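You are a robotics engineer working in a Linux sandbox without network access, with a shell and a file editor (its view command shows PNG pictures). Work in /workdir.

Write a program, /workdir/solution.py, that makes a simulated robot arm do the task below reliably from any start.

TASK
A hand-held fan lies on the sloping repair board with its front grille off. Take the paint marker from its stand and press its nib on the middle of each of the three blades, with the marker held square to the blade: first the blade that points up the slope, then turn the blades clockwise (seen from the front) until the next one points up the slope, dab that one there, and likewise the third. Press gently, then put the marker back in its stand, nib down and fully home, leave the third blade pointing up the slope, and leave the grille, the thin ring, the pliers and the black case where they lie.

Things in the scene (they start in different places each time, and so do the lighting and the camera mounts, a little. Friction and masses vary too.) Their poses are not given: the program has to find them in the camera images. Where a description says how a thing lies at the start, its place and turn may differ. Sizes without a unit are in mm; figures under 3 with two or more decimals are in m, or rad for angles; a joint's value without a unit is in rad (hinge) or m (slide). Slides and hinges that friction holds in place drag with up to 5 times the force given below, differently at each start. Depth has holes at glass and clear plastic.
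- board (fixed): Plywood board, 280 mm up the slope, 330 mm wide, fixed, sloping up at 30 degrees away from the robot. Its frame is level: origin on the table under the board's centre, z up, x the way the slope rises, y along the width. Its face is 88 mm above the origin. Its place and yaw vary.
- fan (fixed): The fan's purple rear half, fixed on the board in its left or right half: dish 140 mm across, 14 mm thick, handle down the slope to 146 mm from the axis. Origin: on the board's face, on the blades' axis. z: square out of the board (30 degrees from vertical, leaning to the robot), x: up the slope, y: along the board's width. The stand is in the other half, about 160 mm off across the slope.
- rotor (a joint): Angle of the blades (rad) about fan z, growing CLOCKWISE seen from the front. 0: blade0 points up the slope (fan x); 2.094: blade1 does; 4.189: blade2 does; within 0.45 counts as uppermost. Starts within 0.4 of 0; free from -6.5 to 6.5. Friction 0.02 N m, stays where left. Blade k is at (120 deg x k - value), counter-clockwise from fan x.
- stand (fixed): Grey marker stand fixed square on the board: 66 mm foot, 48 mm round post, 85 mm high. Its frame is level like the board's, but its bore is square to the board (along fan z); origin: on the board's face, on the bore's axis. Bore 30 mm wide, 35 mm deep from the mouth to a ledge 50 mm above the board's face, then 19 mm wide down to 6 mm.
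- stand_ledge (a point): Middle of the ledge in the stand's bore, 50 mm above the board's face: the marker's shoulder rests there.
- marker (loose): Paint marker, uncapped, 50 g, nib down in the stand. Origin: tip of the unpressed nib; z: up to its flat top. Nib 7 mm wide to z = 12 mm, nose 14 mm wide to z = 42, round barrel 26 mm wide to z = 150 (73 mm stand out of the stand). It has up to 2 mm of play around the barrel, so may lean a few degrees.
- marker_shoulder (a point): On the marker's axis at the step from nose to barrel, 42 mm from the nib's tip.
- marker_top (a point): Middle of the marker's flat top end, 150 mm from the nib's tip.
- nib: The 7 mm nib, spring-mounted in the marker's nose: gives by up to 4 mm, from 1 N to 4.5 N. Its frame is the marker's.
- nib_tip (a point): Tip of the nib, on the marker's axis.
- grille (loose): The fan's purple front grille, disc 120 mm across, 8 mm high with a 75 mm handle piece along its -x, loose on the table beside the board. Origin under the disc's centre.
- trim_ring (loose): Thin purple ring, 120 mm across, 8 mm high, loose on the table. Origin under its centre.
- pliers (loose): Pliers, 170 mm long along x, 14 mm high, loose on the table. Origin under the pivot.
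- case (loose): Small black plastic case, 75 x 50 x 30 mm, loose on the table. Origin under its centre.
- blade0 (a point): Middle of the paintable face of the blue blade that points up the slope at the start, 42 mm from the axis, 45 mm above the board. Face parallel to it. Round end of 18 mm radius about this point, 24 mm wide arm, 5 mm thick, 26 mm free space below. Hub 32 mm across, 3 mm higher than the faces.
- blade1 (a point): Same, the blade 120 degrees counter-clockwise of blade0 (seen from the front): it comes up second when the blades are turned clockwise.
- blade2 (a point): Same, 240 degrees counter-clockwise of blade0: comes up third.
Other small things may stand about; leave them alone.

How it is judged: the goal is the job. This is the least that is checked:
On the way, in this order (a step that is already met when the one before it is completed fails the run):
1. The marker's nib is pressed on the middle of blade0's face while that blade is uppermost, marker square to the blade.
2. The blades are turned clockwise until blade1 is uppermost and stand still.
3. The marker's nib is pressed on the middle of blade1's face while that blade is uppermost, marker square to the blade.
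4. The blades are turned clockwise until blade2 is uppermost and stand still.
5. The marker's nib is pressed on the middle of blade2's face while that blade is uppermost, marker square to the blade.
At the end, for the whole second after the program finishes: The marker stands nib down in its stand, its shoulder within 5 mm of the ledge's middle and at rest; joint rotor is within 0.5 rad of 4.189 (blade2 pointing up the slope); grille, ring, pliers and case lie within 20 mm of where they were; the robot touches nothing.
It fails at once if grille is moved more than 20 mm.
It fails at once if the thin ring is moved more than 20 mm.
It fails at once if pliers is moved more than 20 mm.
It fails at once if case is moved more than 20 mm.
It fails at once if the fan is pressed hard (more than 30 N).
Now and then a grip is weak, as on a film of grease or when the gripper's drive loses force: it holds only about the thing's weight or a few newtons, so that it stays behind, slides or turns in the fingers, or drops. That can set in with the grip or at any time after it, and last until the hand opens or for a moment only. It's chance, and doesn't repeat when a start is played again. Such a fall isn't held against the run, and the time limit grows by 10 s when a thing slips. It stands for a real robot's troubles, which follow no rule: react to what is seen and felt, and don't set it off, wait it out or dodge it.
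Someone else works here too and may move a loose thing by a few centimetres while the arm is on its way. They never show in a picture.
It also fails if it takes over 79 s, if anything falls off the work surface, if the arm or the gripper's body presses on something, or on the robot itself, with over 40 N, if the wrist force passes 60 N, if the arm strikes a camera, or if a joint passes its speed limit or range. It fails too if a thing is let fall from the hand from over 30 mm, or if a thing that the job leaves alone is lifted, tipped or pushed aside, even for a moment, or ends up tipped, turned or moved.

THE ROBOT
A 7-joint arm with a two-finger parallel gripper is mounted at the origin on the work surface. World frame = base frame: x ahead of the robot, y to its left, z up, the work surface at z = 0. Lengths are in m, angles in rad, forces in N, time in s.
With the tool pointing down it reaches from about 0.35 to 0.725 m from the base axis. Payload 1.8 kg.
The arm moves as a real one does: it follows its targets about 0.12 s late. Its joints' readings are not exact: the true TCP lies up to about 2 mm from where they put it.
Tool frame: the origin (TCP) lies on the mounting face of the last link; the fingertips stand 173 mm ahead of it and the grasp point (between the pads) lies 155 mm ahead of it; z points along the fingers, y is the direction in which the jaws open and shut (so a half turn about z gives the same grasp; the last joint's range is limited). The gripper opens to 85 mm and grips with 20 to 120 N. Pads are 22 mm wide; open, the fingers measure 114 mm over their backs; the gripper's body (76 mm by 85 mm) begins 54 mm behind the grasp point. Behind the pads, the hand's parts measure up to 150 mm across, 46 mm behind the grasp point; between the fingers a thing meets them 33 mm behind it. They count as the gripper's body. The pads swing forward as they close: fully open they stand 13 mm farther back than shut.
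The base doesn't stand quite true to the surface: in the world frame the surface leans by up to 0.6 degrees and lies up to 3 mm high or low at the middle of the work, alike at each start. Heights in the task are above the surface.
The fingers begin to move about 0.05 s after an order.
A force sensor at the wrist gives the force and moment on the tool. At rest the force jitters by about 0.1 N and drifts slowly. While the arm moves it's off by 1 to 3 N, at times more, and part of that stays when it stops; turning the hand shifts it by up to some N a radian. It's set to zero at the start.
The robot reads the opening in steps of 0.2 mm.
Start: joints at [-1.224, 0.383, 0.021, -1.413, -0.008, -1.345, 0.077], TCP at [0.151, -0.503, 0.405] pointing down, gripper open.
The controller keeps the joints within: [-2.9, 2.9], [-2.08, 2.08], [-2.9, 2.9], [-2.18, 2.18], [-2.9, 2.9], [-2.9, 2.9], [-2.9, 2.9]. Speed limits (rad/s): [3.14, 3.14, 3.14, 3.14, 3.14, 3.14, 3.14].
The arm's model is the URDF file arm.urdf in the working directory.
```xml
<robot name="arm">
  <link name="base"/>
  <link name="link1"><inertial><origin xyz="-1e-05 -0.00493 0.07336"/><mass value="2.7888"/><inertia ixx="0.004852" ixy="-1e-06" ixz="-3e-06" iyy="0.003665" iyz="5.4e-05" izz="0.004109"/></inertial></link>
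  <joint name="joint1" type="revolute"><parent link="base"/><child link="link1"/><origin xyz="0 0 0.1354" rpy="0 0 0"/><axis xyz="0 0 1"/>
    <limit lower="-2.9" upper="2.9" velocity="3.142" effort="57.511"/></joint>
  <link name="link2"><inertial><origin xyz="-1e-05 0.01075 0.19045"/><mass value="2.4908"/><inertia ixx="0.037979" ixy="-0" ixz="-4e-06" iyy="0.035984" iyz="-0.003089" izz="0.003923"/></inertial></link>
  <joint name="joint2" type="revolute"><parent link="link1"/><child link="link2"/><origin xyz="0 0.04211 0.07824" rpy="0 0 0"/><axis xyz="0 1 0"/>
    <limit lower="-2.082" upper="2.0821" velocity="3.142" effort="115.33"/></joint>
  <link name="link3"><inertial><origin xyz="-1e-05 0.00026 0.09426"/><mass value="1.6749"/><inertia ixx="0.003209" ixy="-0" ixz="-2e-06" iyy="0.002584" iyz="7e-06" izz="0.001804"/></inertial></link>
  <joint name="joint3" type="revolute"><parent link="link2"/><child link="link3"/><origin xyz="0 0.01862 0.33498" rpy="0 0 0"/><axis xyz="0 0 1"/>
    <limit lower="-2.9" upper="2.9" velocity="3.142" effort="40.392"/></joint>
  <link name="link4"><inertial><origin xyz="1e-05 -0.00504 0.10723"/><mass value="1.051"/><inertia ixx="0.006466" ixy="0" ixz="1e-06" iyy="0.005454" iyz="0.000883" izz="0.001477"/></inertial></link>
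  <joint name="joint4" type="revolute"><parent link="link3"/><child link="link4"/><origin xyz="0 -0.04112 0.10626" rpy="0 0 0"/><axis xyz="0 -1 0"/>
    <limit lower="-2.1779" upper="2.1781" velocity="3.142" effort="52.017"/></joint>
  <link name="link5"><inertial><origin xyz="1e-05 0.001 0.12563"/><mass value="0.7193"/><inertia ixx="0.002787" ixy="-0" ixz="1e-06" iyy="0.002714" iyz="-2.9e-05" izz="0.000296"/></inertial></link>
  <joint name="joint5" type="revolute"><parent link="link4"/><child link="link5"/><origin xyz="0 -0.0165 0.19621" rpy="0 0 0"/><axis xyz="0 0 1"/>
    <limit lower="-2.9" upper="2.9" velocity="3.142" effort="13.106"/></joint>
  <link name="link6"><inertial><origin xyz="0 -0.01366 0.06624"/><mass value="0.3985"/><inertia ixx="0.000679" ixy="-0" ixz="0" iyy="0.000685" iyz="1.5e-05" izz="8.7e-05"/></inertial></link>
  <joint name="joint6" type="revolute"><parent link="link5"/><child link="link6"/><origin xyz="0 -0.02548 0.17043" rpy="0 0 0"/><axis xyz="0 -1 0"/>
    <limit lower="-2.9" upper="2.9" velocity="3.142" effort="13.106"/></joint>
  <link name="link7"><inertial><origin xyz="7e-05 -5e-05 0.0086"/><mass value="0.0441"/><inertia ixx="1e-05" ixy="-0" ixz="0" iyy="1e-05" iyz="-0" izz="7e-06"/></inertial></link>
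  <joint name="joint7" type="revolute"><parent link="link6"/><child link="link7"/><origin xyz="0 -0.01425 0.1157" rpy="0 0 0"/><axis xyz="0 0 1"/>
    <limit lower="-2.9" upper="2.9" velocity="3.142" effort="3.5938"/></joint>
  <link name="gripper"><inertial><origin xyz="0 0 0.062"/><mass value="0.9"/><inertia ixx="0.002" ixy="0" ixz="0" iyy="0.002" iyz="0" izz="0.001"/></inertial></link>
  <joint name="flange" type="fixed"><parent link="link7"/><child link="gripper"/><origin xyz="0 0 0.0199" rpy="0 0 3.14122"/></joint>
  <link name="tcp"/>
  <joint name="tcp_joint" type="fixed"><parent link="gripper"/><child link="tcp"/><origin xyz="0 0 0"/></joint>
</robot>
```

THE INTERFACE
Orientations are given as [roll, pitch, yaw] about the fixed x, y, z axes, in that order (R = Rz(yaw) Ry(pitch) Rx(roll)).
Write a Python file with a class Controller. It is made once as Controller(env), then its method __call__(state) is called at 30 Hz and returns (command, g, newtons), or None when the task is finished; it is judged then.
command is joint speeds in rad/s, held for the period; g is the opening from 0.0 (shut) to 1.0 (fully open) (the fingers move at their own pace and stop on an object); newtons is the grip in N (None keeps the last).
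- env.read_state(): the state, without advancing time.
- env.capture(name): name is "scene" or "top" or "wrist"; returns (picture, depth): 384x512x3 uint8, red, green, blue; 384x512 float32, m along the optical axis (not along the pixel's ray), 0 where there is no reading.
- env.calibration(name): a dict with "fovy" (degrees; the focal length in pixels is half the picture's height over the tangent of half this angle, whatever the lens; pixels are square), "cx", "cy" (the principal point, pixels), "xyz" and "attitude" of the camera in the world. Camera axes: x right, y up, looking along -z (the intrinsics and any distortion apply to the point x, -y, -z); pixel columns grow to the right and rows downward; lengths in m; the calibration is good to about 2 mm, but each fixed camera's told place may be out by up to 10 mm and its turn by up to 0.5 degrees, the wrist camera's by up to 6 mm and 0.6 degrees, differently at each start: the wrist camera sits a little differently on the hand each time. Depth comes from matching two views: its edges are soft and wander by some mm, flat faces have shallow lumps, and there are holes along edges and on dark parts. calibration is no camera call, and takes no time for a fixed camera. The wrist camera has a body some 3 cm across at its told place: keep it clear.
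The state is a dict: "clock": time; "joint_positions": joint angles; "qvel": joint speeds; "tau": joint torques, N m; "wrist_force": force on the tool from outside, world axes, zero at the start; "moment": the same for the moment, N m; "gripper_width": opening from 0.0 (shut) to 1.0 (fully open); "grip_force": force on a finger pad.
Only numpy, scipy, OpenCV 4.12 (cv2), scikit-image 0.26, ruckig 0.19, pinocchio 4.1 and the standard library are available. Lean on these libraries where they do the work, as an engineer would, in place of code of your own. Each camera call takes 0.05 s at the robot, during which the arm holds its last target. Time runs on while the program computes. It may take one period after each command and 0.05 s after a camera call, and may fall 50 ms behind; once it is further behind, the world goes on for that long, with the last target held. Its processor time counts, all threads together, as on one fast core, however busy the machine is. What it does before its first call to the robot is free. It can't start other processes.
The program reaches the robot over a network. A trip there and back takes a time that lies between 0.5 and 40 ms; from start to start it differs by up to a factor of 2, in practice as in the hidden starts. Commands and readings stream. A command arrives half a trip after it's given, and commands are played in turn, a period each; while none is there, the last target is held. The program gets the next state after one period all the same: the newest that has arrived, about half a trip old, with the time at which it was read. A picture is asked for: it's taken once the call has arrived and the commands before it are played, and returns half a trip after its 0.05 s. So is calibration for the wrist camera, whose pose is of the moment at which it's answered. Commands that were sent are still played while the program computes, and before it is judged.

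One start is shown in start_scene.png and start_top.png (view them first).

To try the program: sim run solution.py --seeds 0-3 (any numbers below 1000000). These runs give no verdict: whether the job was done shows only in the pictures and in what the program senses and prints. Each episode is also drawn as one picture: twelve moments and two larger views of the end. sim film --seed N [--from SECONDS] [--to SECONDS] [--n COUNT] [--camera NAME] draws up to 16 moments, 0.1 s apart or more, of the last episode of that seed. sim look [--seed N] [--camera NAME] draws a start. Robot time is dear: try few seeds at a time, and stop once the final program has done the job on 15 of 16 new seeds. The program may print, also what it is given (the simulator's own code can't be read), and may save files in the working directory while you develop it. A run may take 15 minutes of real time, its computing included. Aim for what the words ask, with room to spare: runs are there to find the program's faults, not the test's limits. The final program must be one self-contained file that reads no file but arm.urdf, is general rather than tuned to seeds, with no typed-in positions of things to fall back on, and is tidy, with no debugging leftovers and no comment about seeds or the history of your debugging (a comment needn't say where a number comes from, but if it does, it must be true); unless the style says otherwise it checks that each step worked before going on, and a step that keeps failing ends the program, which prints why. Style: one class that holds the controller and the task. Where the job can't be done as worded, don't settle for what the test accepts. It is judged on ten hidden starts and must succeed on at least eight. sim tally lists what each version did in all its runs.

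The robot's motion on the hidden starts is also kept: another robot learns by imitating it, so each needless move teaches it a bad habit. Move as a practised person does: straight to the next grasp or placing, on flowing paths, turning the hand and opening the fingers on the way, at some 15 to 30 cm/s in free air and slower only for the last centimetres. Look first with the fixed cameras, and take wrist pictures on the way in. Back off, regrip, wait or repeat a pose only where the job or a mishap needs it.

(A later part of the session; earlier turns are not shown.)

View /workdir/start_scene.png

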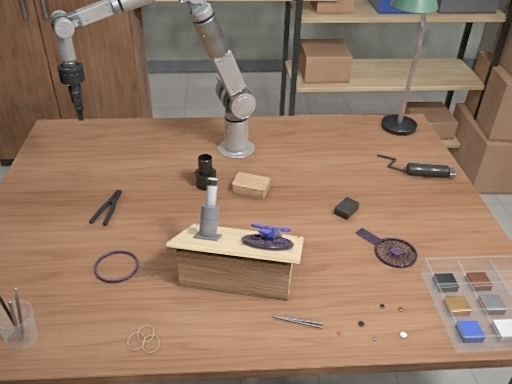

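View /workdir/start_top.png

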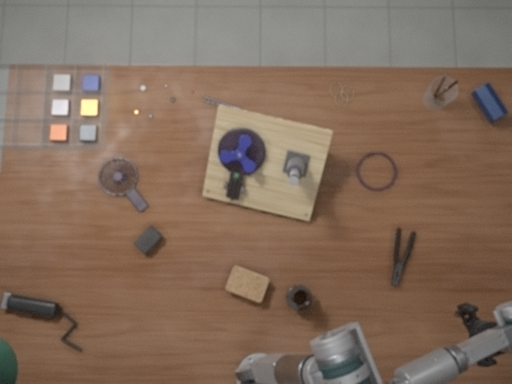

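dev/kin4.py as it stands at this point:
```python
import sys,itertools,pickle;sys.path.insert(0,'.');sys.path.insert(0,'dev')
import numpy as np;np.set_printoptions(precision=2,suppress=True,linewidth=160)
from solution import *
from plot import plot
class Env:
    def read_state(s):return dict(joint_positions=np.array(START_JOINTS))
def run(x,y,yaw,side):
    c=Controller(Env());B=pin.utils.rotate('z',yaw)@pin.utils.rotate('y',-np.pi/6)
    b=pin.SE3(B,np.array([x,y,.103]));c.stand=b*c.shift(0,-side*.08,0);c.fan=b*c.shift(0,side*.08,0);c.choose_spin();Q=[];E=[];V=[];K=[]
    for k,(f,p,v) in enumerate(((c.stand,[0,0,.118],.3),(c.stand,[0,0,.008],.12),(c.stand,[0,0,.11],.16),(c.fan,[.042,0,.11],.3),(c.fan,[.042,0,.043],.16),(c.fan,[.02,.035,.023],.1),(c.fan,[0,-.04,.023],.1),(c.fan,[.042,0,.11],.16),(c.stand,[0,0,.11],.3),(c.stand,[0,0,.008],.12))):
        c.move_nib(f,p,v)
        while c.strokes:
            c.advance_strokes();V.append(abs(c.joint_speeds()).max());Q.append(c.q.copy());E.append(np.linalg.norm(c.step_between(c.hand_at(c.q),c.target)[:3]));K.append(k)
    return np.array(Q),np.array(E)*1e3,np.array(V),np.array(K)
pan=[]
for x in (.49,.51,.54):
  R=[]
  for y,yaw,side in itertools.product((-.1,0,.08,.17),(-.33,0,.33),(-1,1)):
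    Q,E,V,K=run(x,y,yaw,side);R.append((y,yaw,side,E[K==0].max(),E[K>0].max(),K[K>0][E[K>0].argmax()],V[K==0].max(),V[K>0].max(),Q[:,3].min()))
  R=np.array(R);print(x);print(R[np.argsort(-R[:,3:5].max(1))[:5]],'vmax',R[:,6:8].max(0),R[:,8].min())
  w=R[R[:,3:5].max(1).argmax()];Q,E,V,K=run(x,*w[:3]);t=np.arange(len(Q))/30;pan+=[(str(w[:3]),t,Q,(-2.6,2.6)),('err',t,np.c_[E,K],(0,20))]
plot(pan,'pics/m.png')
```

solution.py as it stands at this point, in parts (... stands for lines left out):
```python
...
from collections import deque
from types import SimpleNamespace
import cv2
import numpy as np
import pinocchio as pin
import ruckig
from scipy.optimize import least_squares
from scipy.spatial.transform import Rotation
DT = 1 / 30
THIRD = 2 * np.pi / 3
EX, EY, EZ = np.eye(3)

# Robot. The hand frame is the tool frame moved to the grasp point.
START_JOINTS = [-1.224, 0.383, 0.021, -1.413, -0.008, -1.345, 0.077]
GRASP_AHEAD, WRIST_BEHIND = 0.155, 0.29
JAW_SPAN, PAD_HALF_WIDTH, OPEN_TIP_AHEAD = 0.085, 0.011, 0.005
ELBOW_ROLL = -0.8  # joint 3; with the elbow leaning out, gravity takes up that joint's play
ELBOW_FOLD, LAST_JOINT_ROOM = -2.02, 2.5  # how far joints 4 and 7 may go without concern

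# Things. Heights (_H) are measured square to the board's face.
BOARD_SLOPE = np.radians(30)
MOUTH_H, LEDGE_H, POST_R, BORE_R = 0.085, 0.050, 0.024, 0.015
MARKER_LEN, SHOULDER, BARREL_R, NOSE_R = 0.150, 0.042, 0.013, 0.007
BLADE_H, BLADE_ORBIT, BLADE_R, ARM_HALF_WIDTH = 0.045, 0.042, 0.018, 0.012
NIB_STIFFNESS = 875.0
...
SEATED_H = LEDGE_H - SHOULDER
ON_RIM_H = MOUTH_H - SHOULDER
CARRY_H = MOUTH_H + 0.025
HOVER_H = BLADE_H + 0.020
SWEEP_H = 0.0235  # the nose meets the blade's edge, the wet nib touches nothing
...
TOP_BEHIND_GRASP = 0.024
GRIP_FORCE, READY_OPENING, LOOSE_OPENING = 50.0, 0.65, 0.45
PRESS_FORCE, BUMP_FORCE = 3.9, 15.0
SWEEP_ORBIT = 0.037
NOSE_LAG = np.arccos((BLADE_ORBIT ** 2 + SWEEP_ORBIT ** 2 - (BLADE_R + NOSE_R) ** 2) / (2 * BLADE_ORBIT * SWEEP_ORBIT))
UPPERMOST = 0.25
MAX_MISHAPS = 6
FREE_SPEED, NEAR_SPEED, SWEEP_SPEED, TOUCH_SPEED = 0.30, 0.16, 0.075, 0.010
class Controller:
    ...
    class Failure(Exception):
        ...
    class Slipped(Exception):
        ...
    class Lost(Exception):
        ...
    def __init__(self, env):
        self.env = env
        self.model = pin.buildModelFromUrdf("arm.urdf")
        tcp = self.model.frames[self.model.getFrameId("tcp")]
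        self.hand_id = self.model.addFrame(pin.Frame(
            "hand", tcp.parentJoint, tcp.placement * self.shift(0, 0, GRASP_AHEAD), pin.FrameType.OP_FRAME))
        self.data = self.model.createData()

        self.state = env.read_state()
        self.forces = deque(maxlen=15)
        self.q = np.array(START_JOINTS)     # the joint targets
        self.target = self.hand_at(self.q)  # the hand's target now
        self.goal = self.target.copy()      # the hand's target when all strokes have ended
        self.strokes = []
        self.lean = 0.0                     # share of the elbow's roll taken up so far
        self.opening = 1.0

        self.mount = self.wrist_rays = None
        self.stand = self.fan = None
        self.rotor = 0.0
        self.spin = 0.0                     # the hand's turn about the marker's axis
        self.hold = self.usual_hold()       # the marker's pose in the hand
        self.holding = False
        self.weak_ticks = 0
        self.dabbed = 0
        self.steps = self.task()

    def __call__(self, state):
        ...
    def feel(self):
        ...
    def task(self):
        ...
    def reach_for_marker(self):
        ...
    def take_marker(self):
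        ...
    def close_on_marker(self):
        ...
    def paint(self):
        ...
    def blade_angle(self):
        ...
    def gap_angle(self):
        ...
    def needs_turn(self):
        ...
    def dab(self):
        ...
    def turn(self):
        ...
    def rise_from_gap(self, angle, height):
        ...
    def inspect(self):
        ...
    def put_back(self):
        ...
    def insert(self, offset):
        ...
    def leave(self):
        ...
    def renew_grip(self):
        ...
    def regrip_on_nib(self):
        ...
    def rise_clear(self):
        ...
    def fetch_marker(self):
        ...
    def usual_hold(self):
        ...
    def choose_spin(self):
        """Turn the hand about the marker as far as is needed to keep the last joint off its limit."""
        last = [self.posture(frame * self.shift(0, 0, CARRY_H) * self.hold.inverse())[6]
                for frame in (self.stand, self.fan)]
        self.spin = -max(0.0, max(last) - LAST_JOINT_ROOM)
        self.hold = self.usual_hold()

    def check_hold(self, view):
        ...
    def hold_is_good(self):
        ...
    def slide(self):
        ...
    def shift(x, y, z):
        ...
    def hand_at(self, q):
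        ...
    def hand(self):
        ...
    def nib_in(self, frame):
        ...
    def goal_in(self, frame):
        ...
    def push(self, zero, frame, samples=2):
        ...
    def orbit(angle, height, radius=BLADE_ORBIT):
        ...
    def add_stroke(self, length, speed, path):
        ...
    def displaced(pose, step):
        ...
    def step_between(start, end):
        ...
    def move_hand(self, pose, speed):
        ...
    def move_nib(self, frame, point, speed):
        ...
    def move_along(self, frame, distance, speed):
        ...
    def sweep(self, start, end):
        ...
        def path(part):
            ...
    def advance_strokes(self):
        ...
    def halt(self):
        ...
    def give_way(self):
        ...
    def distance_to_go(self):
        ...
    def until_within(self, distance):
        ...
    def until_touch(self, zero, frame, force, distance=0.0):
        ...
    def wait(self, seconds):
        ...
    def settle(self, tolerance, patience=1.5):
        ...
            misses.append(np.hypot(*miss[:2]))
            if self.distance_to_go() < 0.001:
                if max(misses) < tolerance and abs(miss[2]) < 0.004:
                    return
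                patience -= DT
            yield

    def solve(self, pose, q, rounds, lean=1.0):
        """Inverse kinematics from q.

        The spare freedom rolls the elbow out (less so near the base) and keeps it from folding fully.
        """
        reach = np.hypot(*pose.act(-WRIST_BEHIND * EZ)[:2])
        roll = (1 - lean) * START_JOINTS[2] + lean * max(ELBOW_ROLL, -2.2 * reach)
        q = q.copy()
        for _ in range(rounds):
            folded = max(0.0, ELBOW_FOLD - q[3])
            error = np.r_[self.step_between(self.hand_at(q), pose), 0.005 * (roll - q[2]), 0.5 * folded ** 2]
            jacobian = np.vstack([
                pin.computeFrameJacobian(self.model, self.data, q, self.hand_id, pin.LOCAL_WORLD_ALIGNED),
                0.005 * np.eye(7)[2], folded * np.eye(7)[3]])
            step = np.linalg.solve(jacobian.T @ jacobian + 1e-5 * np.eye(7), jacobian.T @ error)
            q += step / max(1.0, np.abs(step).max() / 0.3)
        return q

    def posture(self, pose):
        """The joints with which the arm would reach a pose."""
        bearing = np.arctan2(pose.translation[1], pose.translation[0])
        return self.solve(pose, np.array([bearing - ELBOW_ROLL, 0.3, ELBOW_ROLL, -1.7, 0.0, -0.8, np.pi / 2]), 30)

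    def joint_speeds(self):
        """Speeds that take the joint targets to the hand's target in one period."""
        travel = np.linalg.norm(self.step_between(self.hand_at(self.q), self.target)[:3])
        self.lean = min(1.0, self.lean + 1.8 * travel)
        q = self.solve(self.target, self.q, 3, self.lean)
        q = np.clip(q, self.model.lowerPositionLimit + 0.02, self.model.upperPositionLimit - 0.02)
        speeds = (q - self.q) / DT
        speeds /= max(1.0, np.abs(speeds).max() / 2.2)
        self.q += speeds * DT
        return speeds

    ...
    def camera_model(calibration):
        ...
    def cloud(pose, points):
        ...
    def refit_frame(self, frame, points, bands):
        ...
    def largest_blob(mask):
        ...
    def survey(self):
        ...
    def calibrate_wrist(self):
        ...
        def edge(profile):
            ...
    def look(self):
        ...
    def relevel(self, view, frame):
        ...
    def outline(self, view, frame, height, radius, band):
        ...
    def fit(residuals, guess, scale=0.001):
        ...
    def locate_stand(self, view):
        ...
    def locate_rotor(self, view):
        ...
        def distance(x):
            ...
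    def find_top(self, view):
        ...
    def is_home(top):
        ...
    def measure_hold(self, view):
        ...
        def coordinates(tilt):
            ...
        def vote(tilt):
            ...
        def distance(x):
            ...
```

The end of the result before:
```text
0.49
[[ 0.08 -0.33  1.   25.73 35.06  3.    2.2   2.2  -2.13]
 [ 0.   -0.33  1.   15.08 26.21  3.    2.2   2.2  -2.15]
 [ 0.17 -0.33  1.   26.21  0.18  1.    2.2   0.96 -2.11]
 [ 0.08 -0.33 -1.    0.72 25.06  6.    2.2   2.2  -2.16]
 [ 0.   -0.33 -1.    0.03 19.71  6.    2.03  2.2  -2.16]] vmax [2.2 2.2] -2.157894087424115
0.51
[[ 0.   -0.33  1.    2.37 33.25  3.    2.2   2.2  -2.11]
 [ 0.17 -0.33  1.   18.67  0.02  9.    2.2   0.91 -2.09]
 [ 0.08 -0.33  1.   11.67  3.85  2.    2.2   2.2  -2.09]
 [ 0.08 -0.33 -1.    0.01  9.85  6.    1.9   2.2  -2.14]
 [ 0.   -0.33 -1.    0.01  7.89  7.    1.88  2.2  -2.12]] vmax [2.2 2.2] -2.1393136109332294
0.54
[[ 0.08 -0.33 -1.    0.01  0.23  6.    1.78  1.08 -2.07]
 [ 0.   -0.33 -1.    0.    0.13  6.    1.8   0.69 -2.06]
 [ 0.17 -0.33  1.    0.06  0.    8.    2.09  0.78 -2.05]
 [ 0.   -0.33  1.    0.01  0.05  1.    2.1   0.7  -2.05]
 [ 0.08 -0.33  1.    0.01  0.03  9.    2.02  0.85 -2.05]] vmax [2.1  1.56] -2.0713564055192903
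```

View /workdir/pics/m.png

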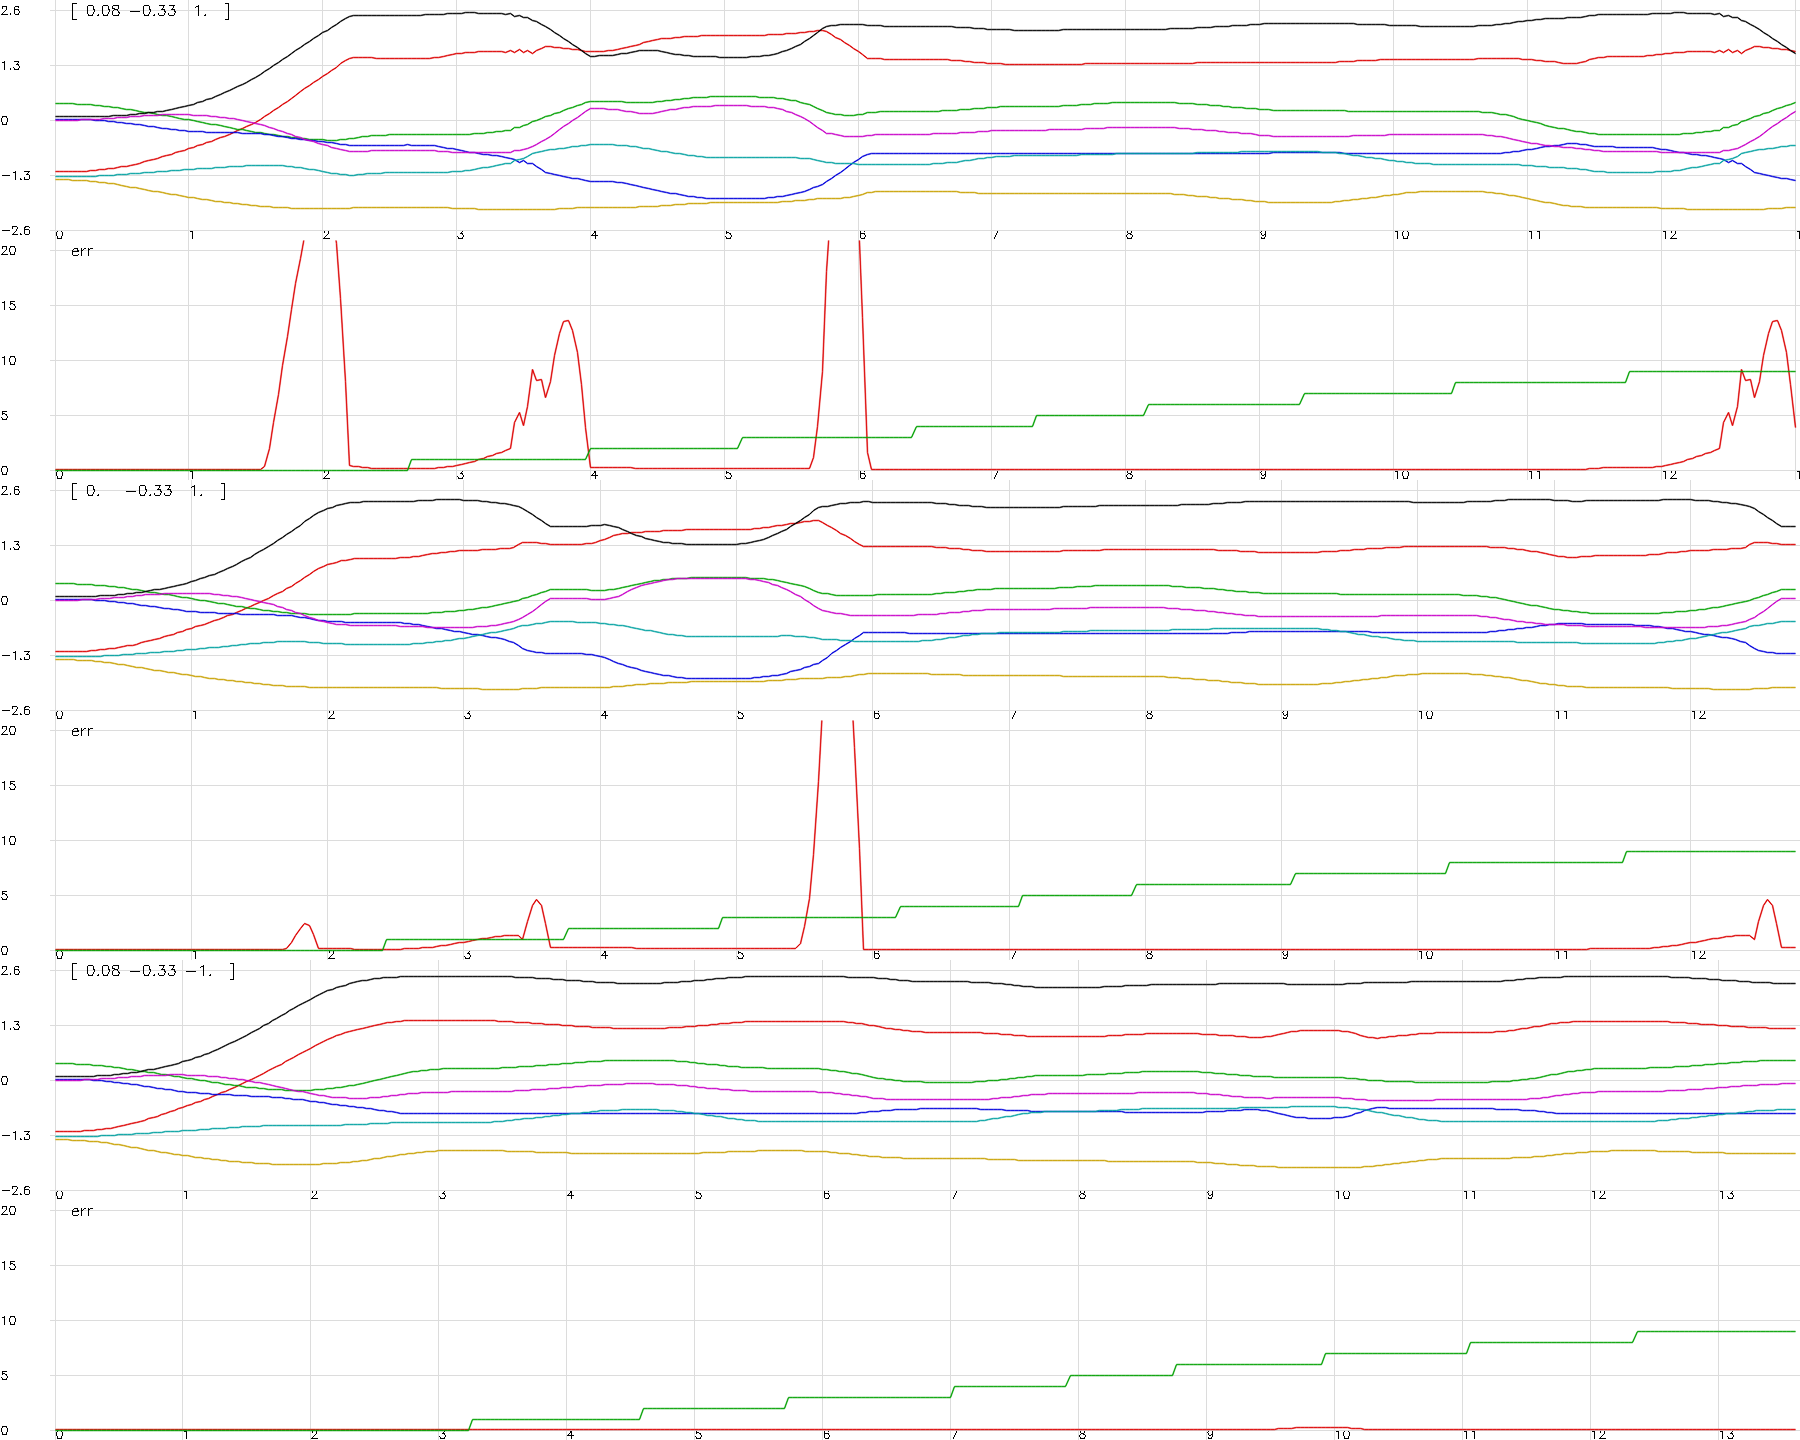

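```bash
cd /workdir; python3 - <<'E'
s=open('solution.py').read()
a=s.index('    def solve(self');b=s.index('    def joint_speeds')
s=s[:a]+'''    def solve(self, pose, q, rounds, lean):
        """Inverse kinematics from q. The spare freedom leans the upper arm to the left by this sine."""
        wrist = pose.act(-WRIST_BEHIND * EZ)
        bearing = np.arctan2(wrist[1], wrist[0])
        q = q.copy()
        for _ in range(rounds):
            aside = q[0] - bearing
            error = np.r_[self.step_between(self.hand_at(q), pose), 0.1 * (lean - np.sin(q[1]) * np.sin(aside))]
            jacobian = np.vstack([
                pin.computeFrameJacobian(self.model, self.data, q, self.hand_id, pin.LOCAL_WORLD_ALIGNED),
                0.1 * np.r_[np.sin(q[1]) * np.cos(aside), np.cos(q[1]) * np.sin(aside), np.zeros(5)]])
            step = np.linalg.solve(jacobian.T @ jacobian + 1e-5 * np.eye(7), jacobian.T @ error)
            q += step / max(1.0, np.abs(step).max() / 0.3)
        return q

    def posture(self, pose):
        """The joints with which the arm would reach a pose."""
        bearing = np.arctan2(pose.translation[1], pose.translation[0])
        return self.solve(pose, np.array([bearing + 1.0, 0.4, -1.0, -1.7, 0.0, -0.8, np.pi / 2]), 30, ELBOW_LEAN)

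'''+s[b:]
s=s.replace("ELBOW_FOLD, LAST_JOINT_ROOM = -2.02, 2.5  # how far joints 4 and 7 may go without concern","LAST_JOINT_ROOM = 2.5")
s=s.replace("ELBOW_ROLL = -0.8  # joint 3; with the elbow leaning out, gravity takes up that joint's play","ELBOW_LEAN = 0.36  # with the elbow out to the side, gravity takes up the play in joint 3")
s=s.replace("self.lean = 0.0                     # share of the elbow's roll taken up so far","self.lean = np.sin(self.q[1]) * np.sin(self.q[0] - np.arctan2(*self.target.translation[1::-1]))")
s=s.replace("self.lean = min(1.0, self.lean + 1.8 * travel)","self.lean += min(1.0, 5.0 * travel) * (ELBOW_LEAN - self.lean)")
open('solution.py','w').write(s)
E
python3 - <<'E'
s=open('/workdir/dev/kin4.py').read()
s=s.replace("(.49,.51,.54)","(.49,.53,.71)").replace("Q[:,3].min()))","Q[:,3].min(),Q[:,6].max(),Q[:,0].max(),*np.min([abs(pin.computeGeneralizedGravity(C.model,C.data,q)[[1,2,4]]) for q in Q[K>0][::9]],0)))").replace("pan=[]","pan=[];C=Controller(Env())").replace("R[:,8].min())","R[:,8].min(),R[:,9:11].max(0),'tau',R[:,11:].min(0),np.median(R[:,11:],0))").replace("[:5]]","[:3]]")
open('/workdir/dev/kin4.py','w').write(s)
E
python3 dev/kin4.py
```

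View /workdir/pics/m.png

```text
0.49
[[ 0.17 -0.33  1.   19.91  0.    3.    2.2   1.1  -2.04  2.47  2.45  4.6   2.91  0.88]
 [ 0.08 -0.33  1.   18.32  0.    1.    2.2   1.2  -2.08  2.41  2.36  3.09  2.55  0.73]
 [ 0.   -0.33  1.   16.43  0.    1.    2.2   1.15 -2.08  2.28  2.14  3.14  2.51  0.52]] vmax [2.2  2.16] -2.1118674601357488 [2.51 2.45] tau [3.09 2.51 0.  ] [3.97 2.76 0.12]
0.53
[[ 0.17 -0.33  1.   10.56  0.    3.    2.2   0.8  -1.98  2.46  2.17  6.4   3.23  0.84]
 [ 0.08 -0.33  1.    7.28  0.    1.    2.2   0.94 -1.99  2.36  2.04  4.05  2.83  0.68]
 [ 0.17 -0.33 -1.    4.53  0.    2.    2.2   0.58 -1.98  2.51  2.01  7.87  3.4   0.83]] vmax [2.2  1.84] -2.0156910876503487 [2.51 2.17] tau [3.4 2.7 0. ] [5.89 3.05 0.12]
0.71
[[ 0.17 -0.33  1.    0.    8.75  4.    1.53  2.2  -1.73  2.13  1.11 16.66  4.99  0.76]
 [-0.1   0.33 -1.    0.    0.    3.    1.29  0.78 -1.51  0.56  0.49 16.21  4.22  0.32]
 [ 0.17 -0.33 -1.    0.    0.    8.    1.56  0.47 -1.74  2.15  1.15 18.14  5.26  0.72]] vmax [1.56 2.2 ] -1.7423917972077931 [2.15 1.16] tau [14.76  4.22  0.  ] [16.78  4.69  0.16]
```

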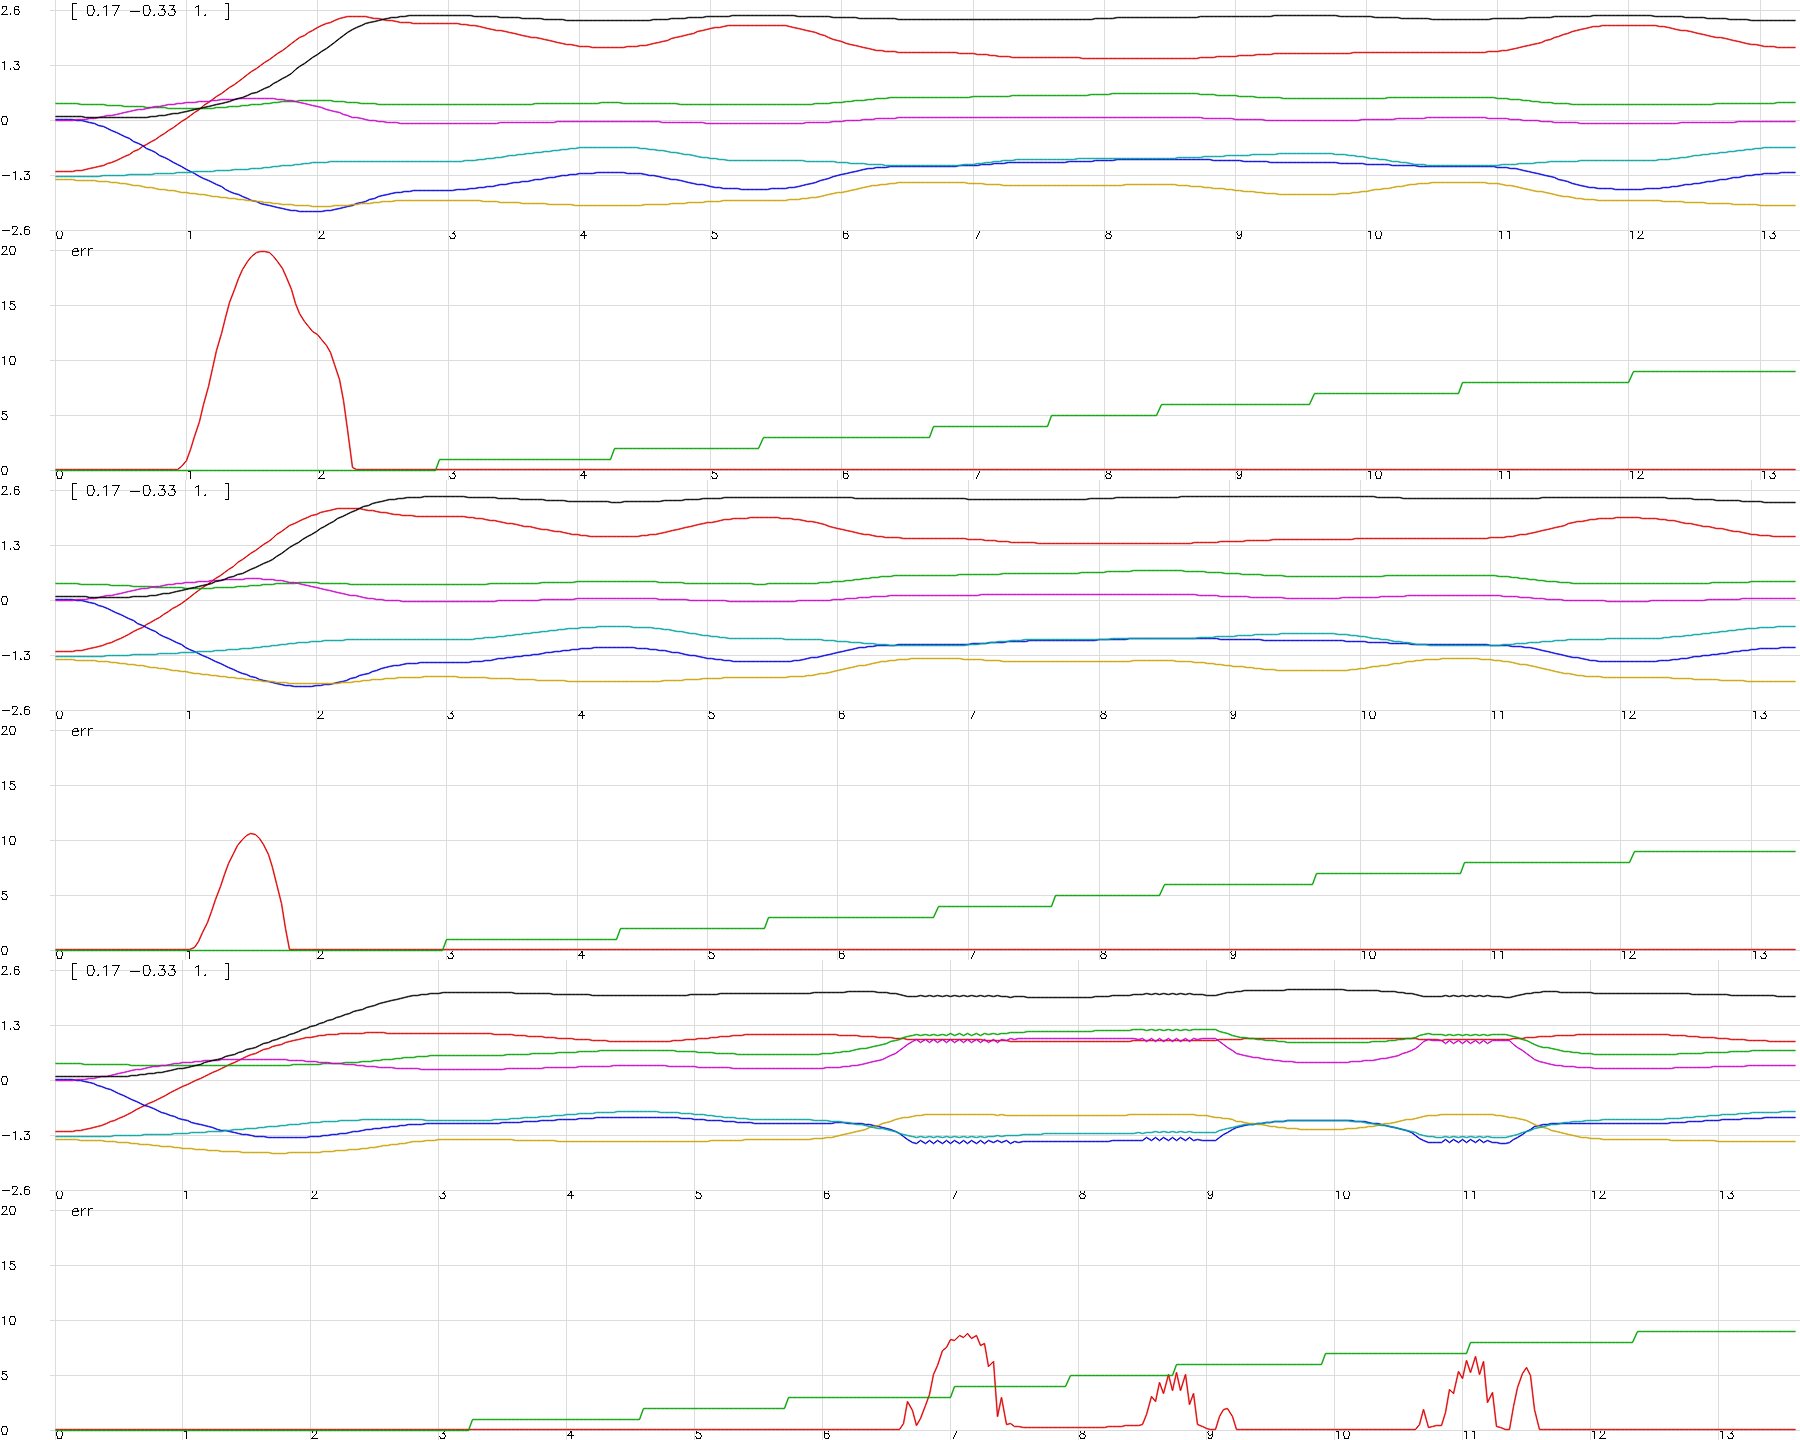

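```bash
cd /workdir; python3 - <<'E'
s=open('solution.py').read()
a=s.index('    def solve(self');b=s.index('    def joint_speeds')
s=s[:a]+'''    def solve(self, pose, q, rest, rounds):
        """Inverse kinematics from q; the spare freedom keeps the first four joints near those of rest."""
        pull = 0.003 * np.eye(7)[:4] * REST_WEIGHTS[:, None]
        q = q.copy()
        for _ in range(rounds):
            error = self.step_between(self.hand_at(q), pose)
            jacobian = pin.computeFrameJacobian(self.model, self.data, q, self.hand_id, pin.LOCAL_WORLD_ALIGNED)
            spare = np.linalg.svd(jacobian)[2][6]
            step = jacobian.T @ np.linalg.solve(jacobian @ jacobian.T + 1e-5 * np.eye(6), error)
            step += 0.5 * spare * (pull @ spare) @ (pull @ (rest - q - step)) / np.sum((pull @ spare) ** 2)
            q += step / max(1.0, np.abs(step).max() / 0.3)
        return q

'''+s[b:]
s=s.replace("0.5 * spare * (pull @ spare) @ (pull @ (rest - q - step)) / np.sum((pull @ spare) ** 2)","0.5 * spare * ((pull @ spare) @ (pull @ (rest - q - step))) / np.sum((pull @ spare) ** 2)")
s=s.replace("ELBOW_LEAN = 0.36  # with the elbow out to the side, gravity takes up the play in joint 3","WORK_POSTURE = np.array([1.1, 0.5, -1.1, -1.7, 0.0, -0.8, 1.6])\nREST_WEIGHTS = np.array([1.0, 1.0, 1.0, 1.0])")
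s=s.replace("        self.lean = np.sin(self.q[1]) * np.sin(self.q[0] - np.arctan2(*self.target.translation[1::-1]))\n","        self.rest = self.q.copy()\n        self.rest_rate = self.travel_left = 0.0\n")
s=s.replace('''        self.lean += min(1.0, 5.0 * travel) * (ELBOW_LEAN - self.lean)
        q = self.solve(self.target, self.q, 3, self.lean)
''','''        travel = min(travel, self.travel_left)
        self.travel_left -= travel
        self.rest += travel * self.rest_rate
        q = self.solve(self.target, self.q, self.rest, 3)
''')
a=s.index('        last = [self.posture');b=s.index('        self.spin = -max')
s=s[:a]+'''        middle = (self.stand.translation + self.fan.translation) / 2 + 0.47 * self.stand.rotation[:, 2]
        work = WORK_POSTURE + np.arctan2(middle[1], middle[0]) * np.eye(7)[0]
        poses = [frame * self.shift(0, 0, CARRY_H) * self.hold.inverse() for frame in (self.stand, self.fan)]
        last = [self.solve(pose, work, work, 25)[6] for pose in poses]
        self.travel_left = np.linalg.norm(poses[0].translation - self.target.translation)
        self.rest_rate = (work - self.rest) / self.travel_left
'''+s[b:]
open('solution.py','w').write(s)
E
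cat > dev/kin5.py <<'E'
import sys;src=open('dev/kin4.py').read().split('pan=[]')[0];exec(src)
import solution as S
from multiprocessing import Pool
C=Controller(Env())
def ev(a):
    S.WORK_POSTURE[:]=[a[0],a[1],-a[0],-1.7,0,-.8,1.6];S.REST_WEIGHTS[:]=a[2];out=str(a)
    for x in (.495,.55,.71):
        R=[]
        for y,yaw,side in itertools.product((-.1,.04,.17),(-.33,.33),(-1,1)):
            Q,E,V,K=run(x,y,yaw,side);G=np.array([pin.computeGeneralizedGravity(C.model,C.data,q)[[1,2]].copy() for q in Q[K>0][::9]])
            R.append((E[K==0].max(),E[K>0].max(),V[K==0].max(),V[K>0].max(),V[K==1].max(),-Q[:,3].min(),Q[:,6].max(),Q[:,0].max(),*G.max(0)))
        out+=f'\n  {x} {np.max(R,0)}'
    return out
print('e0 e v0 v vdesc q4 q7 q1 tau2 tau3')
with Pool(4) as p:
    for o in p.map(ev,[(a,q2,w) for a in (1.0,1.3) for q2,w in((.5,(1,1,1,1)),(.5,(1,2,1,0)),(.7,(1,2,1,0)),(.7,(1,2,.5,0)))]):print(o)
E
OMP_NUM_THREADS=1 python3 dev/kin5.py
```

```text
e0 e v0 v vdesc q4 q7 q1 tau2 tau3
(1.0, 0.5, (1, 1, 1, 1))
  0.495 [23.57  4.44  2.2   2.2   2.2   2.16  2.88  2.05  3.86  2.64]
  0.55 [3.22 6.66 2.2  2.2  2.2  2.04 2.67 1.77 0.61 1.54]
  0.71 [  0.     0.     1.3    0.84   0.29   1.84   2.3    1.09 -14.8   -3.86]
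(1.0, 0.5, (1, 2, 1, 0))
  0.495 [14.26 16.07  2.2   2.2   2.2   2.16  2.88  2.07  2.15  2.17]
  0.55 [19.79 14.09  2.2   2.2   2.2   2.04  2.76  1.86 -0.38  1.35]
  0.71 [  0.04   0.     1.45   0.83   0.23   1.84   2.38   1.09 -14.83  -3.98]
(1.0, 0.7, (1, 2, 1, 0))
  0.495 [35.04 36.01  2.2   2.2   2.2   2.16  2.88  1.97  1.89  2.09]
  0.55 [37.29 27.1   2.2   2.2   2.2   2.04  2.82  1.85 -0.59  1.32]
  0.71 [ 15.19   0.     2.2    0.84   0.25   1.83   2.31   1.14 -16.05  -4.53]
(1.0, 0.7, (1, 2, 0.5, 0))
  0.495 [ 52.76   0.     2.2    0.99   0.45   2.09   2.81   1.92 -10.72  -4.85]
  0.55 [ 52.59   0.     2.2    0.99   0.44   2.02   2.56   1.71 -11.62  -5.08]
  0.71 [ 29.64   0.     2.2    0.84   0.33   1.83   2.38   1.17 -16.63  -4.5 ]
(1.3, 0.5, (1, 1, 1, 1))
  0.495 [44.67 21.26  2.2   2.2   2.2   2.16  2.88  2.11  5.68  3.16]
  0.55 [26.32 19.56  2.2   2.2   2.2   2.04  2.86  1.94  2.67  2.02]
  0.71 [  0.01   0.     1.34   0.85   0.3    1.83   2.18   1.13 -16.04  -5.04]
(1.3, 0.5, (1, 2, 1, 0))
  0.495 [29.2  23.1   2.2   2.2   2.2   2.16  2.88  2.1   3.17  2.45]
  0.55 [30.62 21.12  2.2   2.2   2.2   2.04  2.85  1.92  0.85  1.59]
  0.71 [  2.18   0.     2.2    0.83   0.22   1.82   2.3    1.12 -15.57  -4.57]
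(1.3, 0.7, (1, 2, 1, 0))
  0.495 [50.67 35.84  2.2   2.2   2.2   2.12  2.88  2.09  1.46  2.01]
  0.55 [51.89 33.63  2.2   2.2   2.2   2.04  2.85  1.9  -0.89  1.4 ]
  0.71 [ 12.98   0.     2.2    0.83   0.22   1.82   2.23   1.16 -16.81  -4.99]
(1.3, 0.7, (1, 2, 0.5, 0))
  0.495 [18.18  0.    2.2   1.08  0.43  2.04  2.4   1.96 -9.83 -4.55]
  0.55 [ 18.25   0.     2.2    1.06   0.4    1.92   2.35   1.72 -10.76  -4.99]
  0.71 [ 11.77   0.     2.2    0.83   0.28   1.72   2.32   1.17 -16.86  -4.77]
```

```bash
cd /workdir; python3 - <<'E'
s=open('solution.py').read()
def rep(a,b):
    global s
    assert a in s,a
    s=s.replace(a,b)
rep('''        last = [self.solve(pose, work, work, 25)[6] for pose in poses]
''','''        reached = [self.solve(pose, work, work, 25) for pose in poses]
        last, work = [q[6] for q in reached], reached[0]
''')
open('solution.py','w').write(s)
s=open('dev/kin5.py').read()
s=s.replace("for a in (1.0,1.3) for q2,w in((.5,(1,1,1,1)),(.5,(1,2,1,0)),(.7,(1,2,1,0)),(.7,(1,2,.5,0)))","for a in (1.15,1.3) for q2,w in((.7,(1,2,.5,0)),(.6,(1,2,.5,0)),(.6,(1,3,.5,0)),(.6,(1,2,0,0)))")
open('dev/kin5.py','w').write(s)
E
OMP_NUM_THREADS=1 python3 dev/kin5.py
```

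```text
e0 e v0 v vdesc q4 q7 q1 tau2 tau3
(1.15, 0.7, (1, 2, 0.5, 0))
  0.495 [55.51  0.    2.2   1.09  0.41  2.08  2.81  1.94 -9.86 -4.62]
  0.55 [ 54.51   0.     2.2    1.06   0.38   2.03   2.56   1.71 -11.2   -5.1 ]
  0.71 [ 37.2    0.     2.2    0.84   0.32   1.85   2.39   1.16 -16.78  -4.6 ]
(1.15, 0.6, (1, 2, 0.5, 0))
  0.495 [41.27  0.    2.2   1.17  0.44  2.08  2.79  2.01 -8.13 -4.02]
  0.55 [40.23  0.    2.2   1.15  0.42  2.03  2.57  1.77 -9.69 -4.59]
  0.71 [ 34.9    0.     2.2    0.85   0.33   1.85   2.44   1.17 -15.92  -4.19]
(1.15, 0.6, (1, 3, 0.5, 0))
  0.495 [ 0.02  0.    2.15  1.29  0.45  2.05  2.52  2.01 -8.72 -4.27]
  0.55 [ 0.03  0.    2.13  1.17  0.42  1.92  2.52  1.76 -9.77 -4.49]
  0.71 [  0.03   0.     1.96   0.9    0.39   1.72   2.55   1.17 -15.84  -3.36]
(1.15, 0.6, (1, 2, 0, 0))
  0.495 [ 8.12  0.    2.2   1.14  0.45  2.05  2.51  2.   -8.53 -4.15]
  0.55 [10.89  0.    2.2   1.12  0.43  1.93  2.5   1.75 -9.97 -4.5 ]
  0.71 [ 33.91   0.     2.2    0.9    0.38   1.86   2.54   1.17 -15.98  -3.46]
(1.3, 0.7, (1, 2, 0.5, 0))
  0.495 [57.38  0.    2.2   1.13  0.42  2.08  2.81  1.96 -9.69 -4.55]
  0.55 [ 57.03   0.     2.2    1.08   0.39   2.03   2.56   1.72 -10.79  -5.  ]
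  0.71 [ 43.22   0.     2.2    0.83   0.32   1.85   2.38   1.16 -16.9   -4.66]
(1.3, 0.6, (1, 2, 0.5, 0))
  0.495 [43.8   0.    2.2   1.22  0.49  2.08  2.81  2.03 -8.   -3.97]
  0.55 [44.01  0.    2.2   1.18  0.43  2.03  2.57  1.77 -9.24 -4.49]
  0.71 [ 30.72   0.     2.2    0.85   0.33   1.85   2.43   1.17 -16.08  -4.29]
(1.3, 0.6, (1, 3, 0.5, 0))
  0.495 [ 0.02  0.    2.14  1.31  0.47  2.05  2.52  2.02 -8.39 -4.18]
  0.55 [ 0.03  0.    2.12  1.19  0.42  1.92  2.52  1.76 -9.55 -4.54]
  0.71 [  0.03   0.     1.95   0.9    0.39   1.72   2.54   1.17 -15.93  -3.46]
(1.3, 0.6, (1, 2, 0, 0))
  0.495 [ 7.99  0.    2.2   1.19  0.48  2.05  2.51  2.02 -8.25 -4.05]
  0.55 [10.64  0.    2.2   1.16  0.44  1.93  2.52  1.76 -9.43 -4.53]
  0.71 [ 38.48   0.     2.2    0.89   0.38   1.85   2.53   1.17 -16.04  -3.53]
```

```bash
cd /workdir; sed -i 's/^WORK_POSTURE = .*/WORK_POSTURE = np.array([1.2, 0.55, -1.2, -1.7, 0.0, -0.8, 1.6])/; s/^REST_WEIGHTS = .*/REST_WEIGHTS = np.array([1.0, 3.5, 0.5, 0.0])/' solution.py
cat > dev/kin6.py <<'E'
import sys;src=open('dev/kin4.py').read().split('pan=[]')[0];exec(src)
from multiprocessing import Pool
C=Controller(Env());rng=np.random.default_rng(0)
A=[(rng.uniform(.485,.72),rng.uniform(-.14,.19),rng.uniform(-.36,.36),rng.choice([-1,1])) for _ in range(160)]
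def ev(a):
    Q,E,V,K=run(*a);G=np.array([pin.computeGeneralizedGravity(C.model,C.data,q)[[1,2]].copy() for q in Q[K>0][::9]])
    acc=abs(np.diff(Q,2,axis=0)).max(1)*900
    return (E[K==0].max(),E[K>0].max(),V[K==0].max(),V[K>0].max(),V[K==1].max(),acc[K[2:]==0].max(),acc[K[2:]>0].max(),-Q[:,3].min(),Q[:,6].max(),Q[:,0].max(),*G.max(0))
with Pool(4) as p:R=np.array(p.map(ev,A))
print('e0 e v0 v vdesc a0 a q4 q7 q1 tau2 tau3');print(R.max(0));print(np.median(R,0));pan=[]
for i in (R[:,2].argmax(),R[:,5].argmax(),R[:,6].argmax(),0):
    Q,E,V,K=run(*A[i]);pan.append((str(np.array(A[i])),np.arange(len(Q))/30,Q,(-2.6,2.6)))
plot(pan,'pics/m.png',H=300)
E
OMP_NUM_THREADS=1 python3 dev/kin6.py
```

View /workdir/pics/m.png

```text
e0 e v0 v vdesc a0 a q4 q7 q1 tau2 tau3
[ 0.02  0.    2.09  1.35  0.49  5.04  3.33  2.03  2.54  2.1  -7.63 -2.68]
[  0.01   0.     1.63   0.86   0.41   3.47   2.18   1.74   1.48   1.19 -12.7   -4.34]
```

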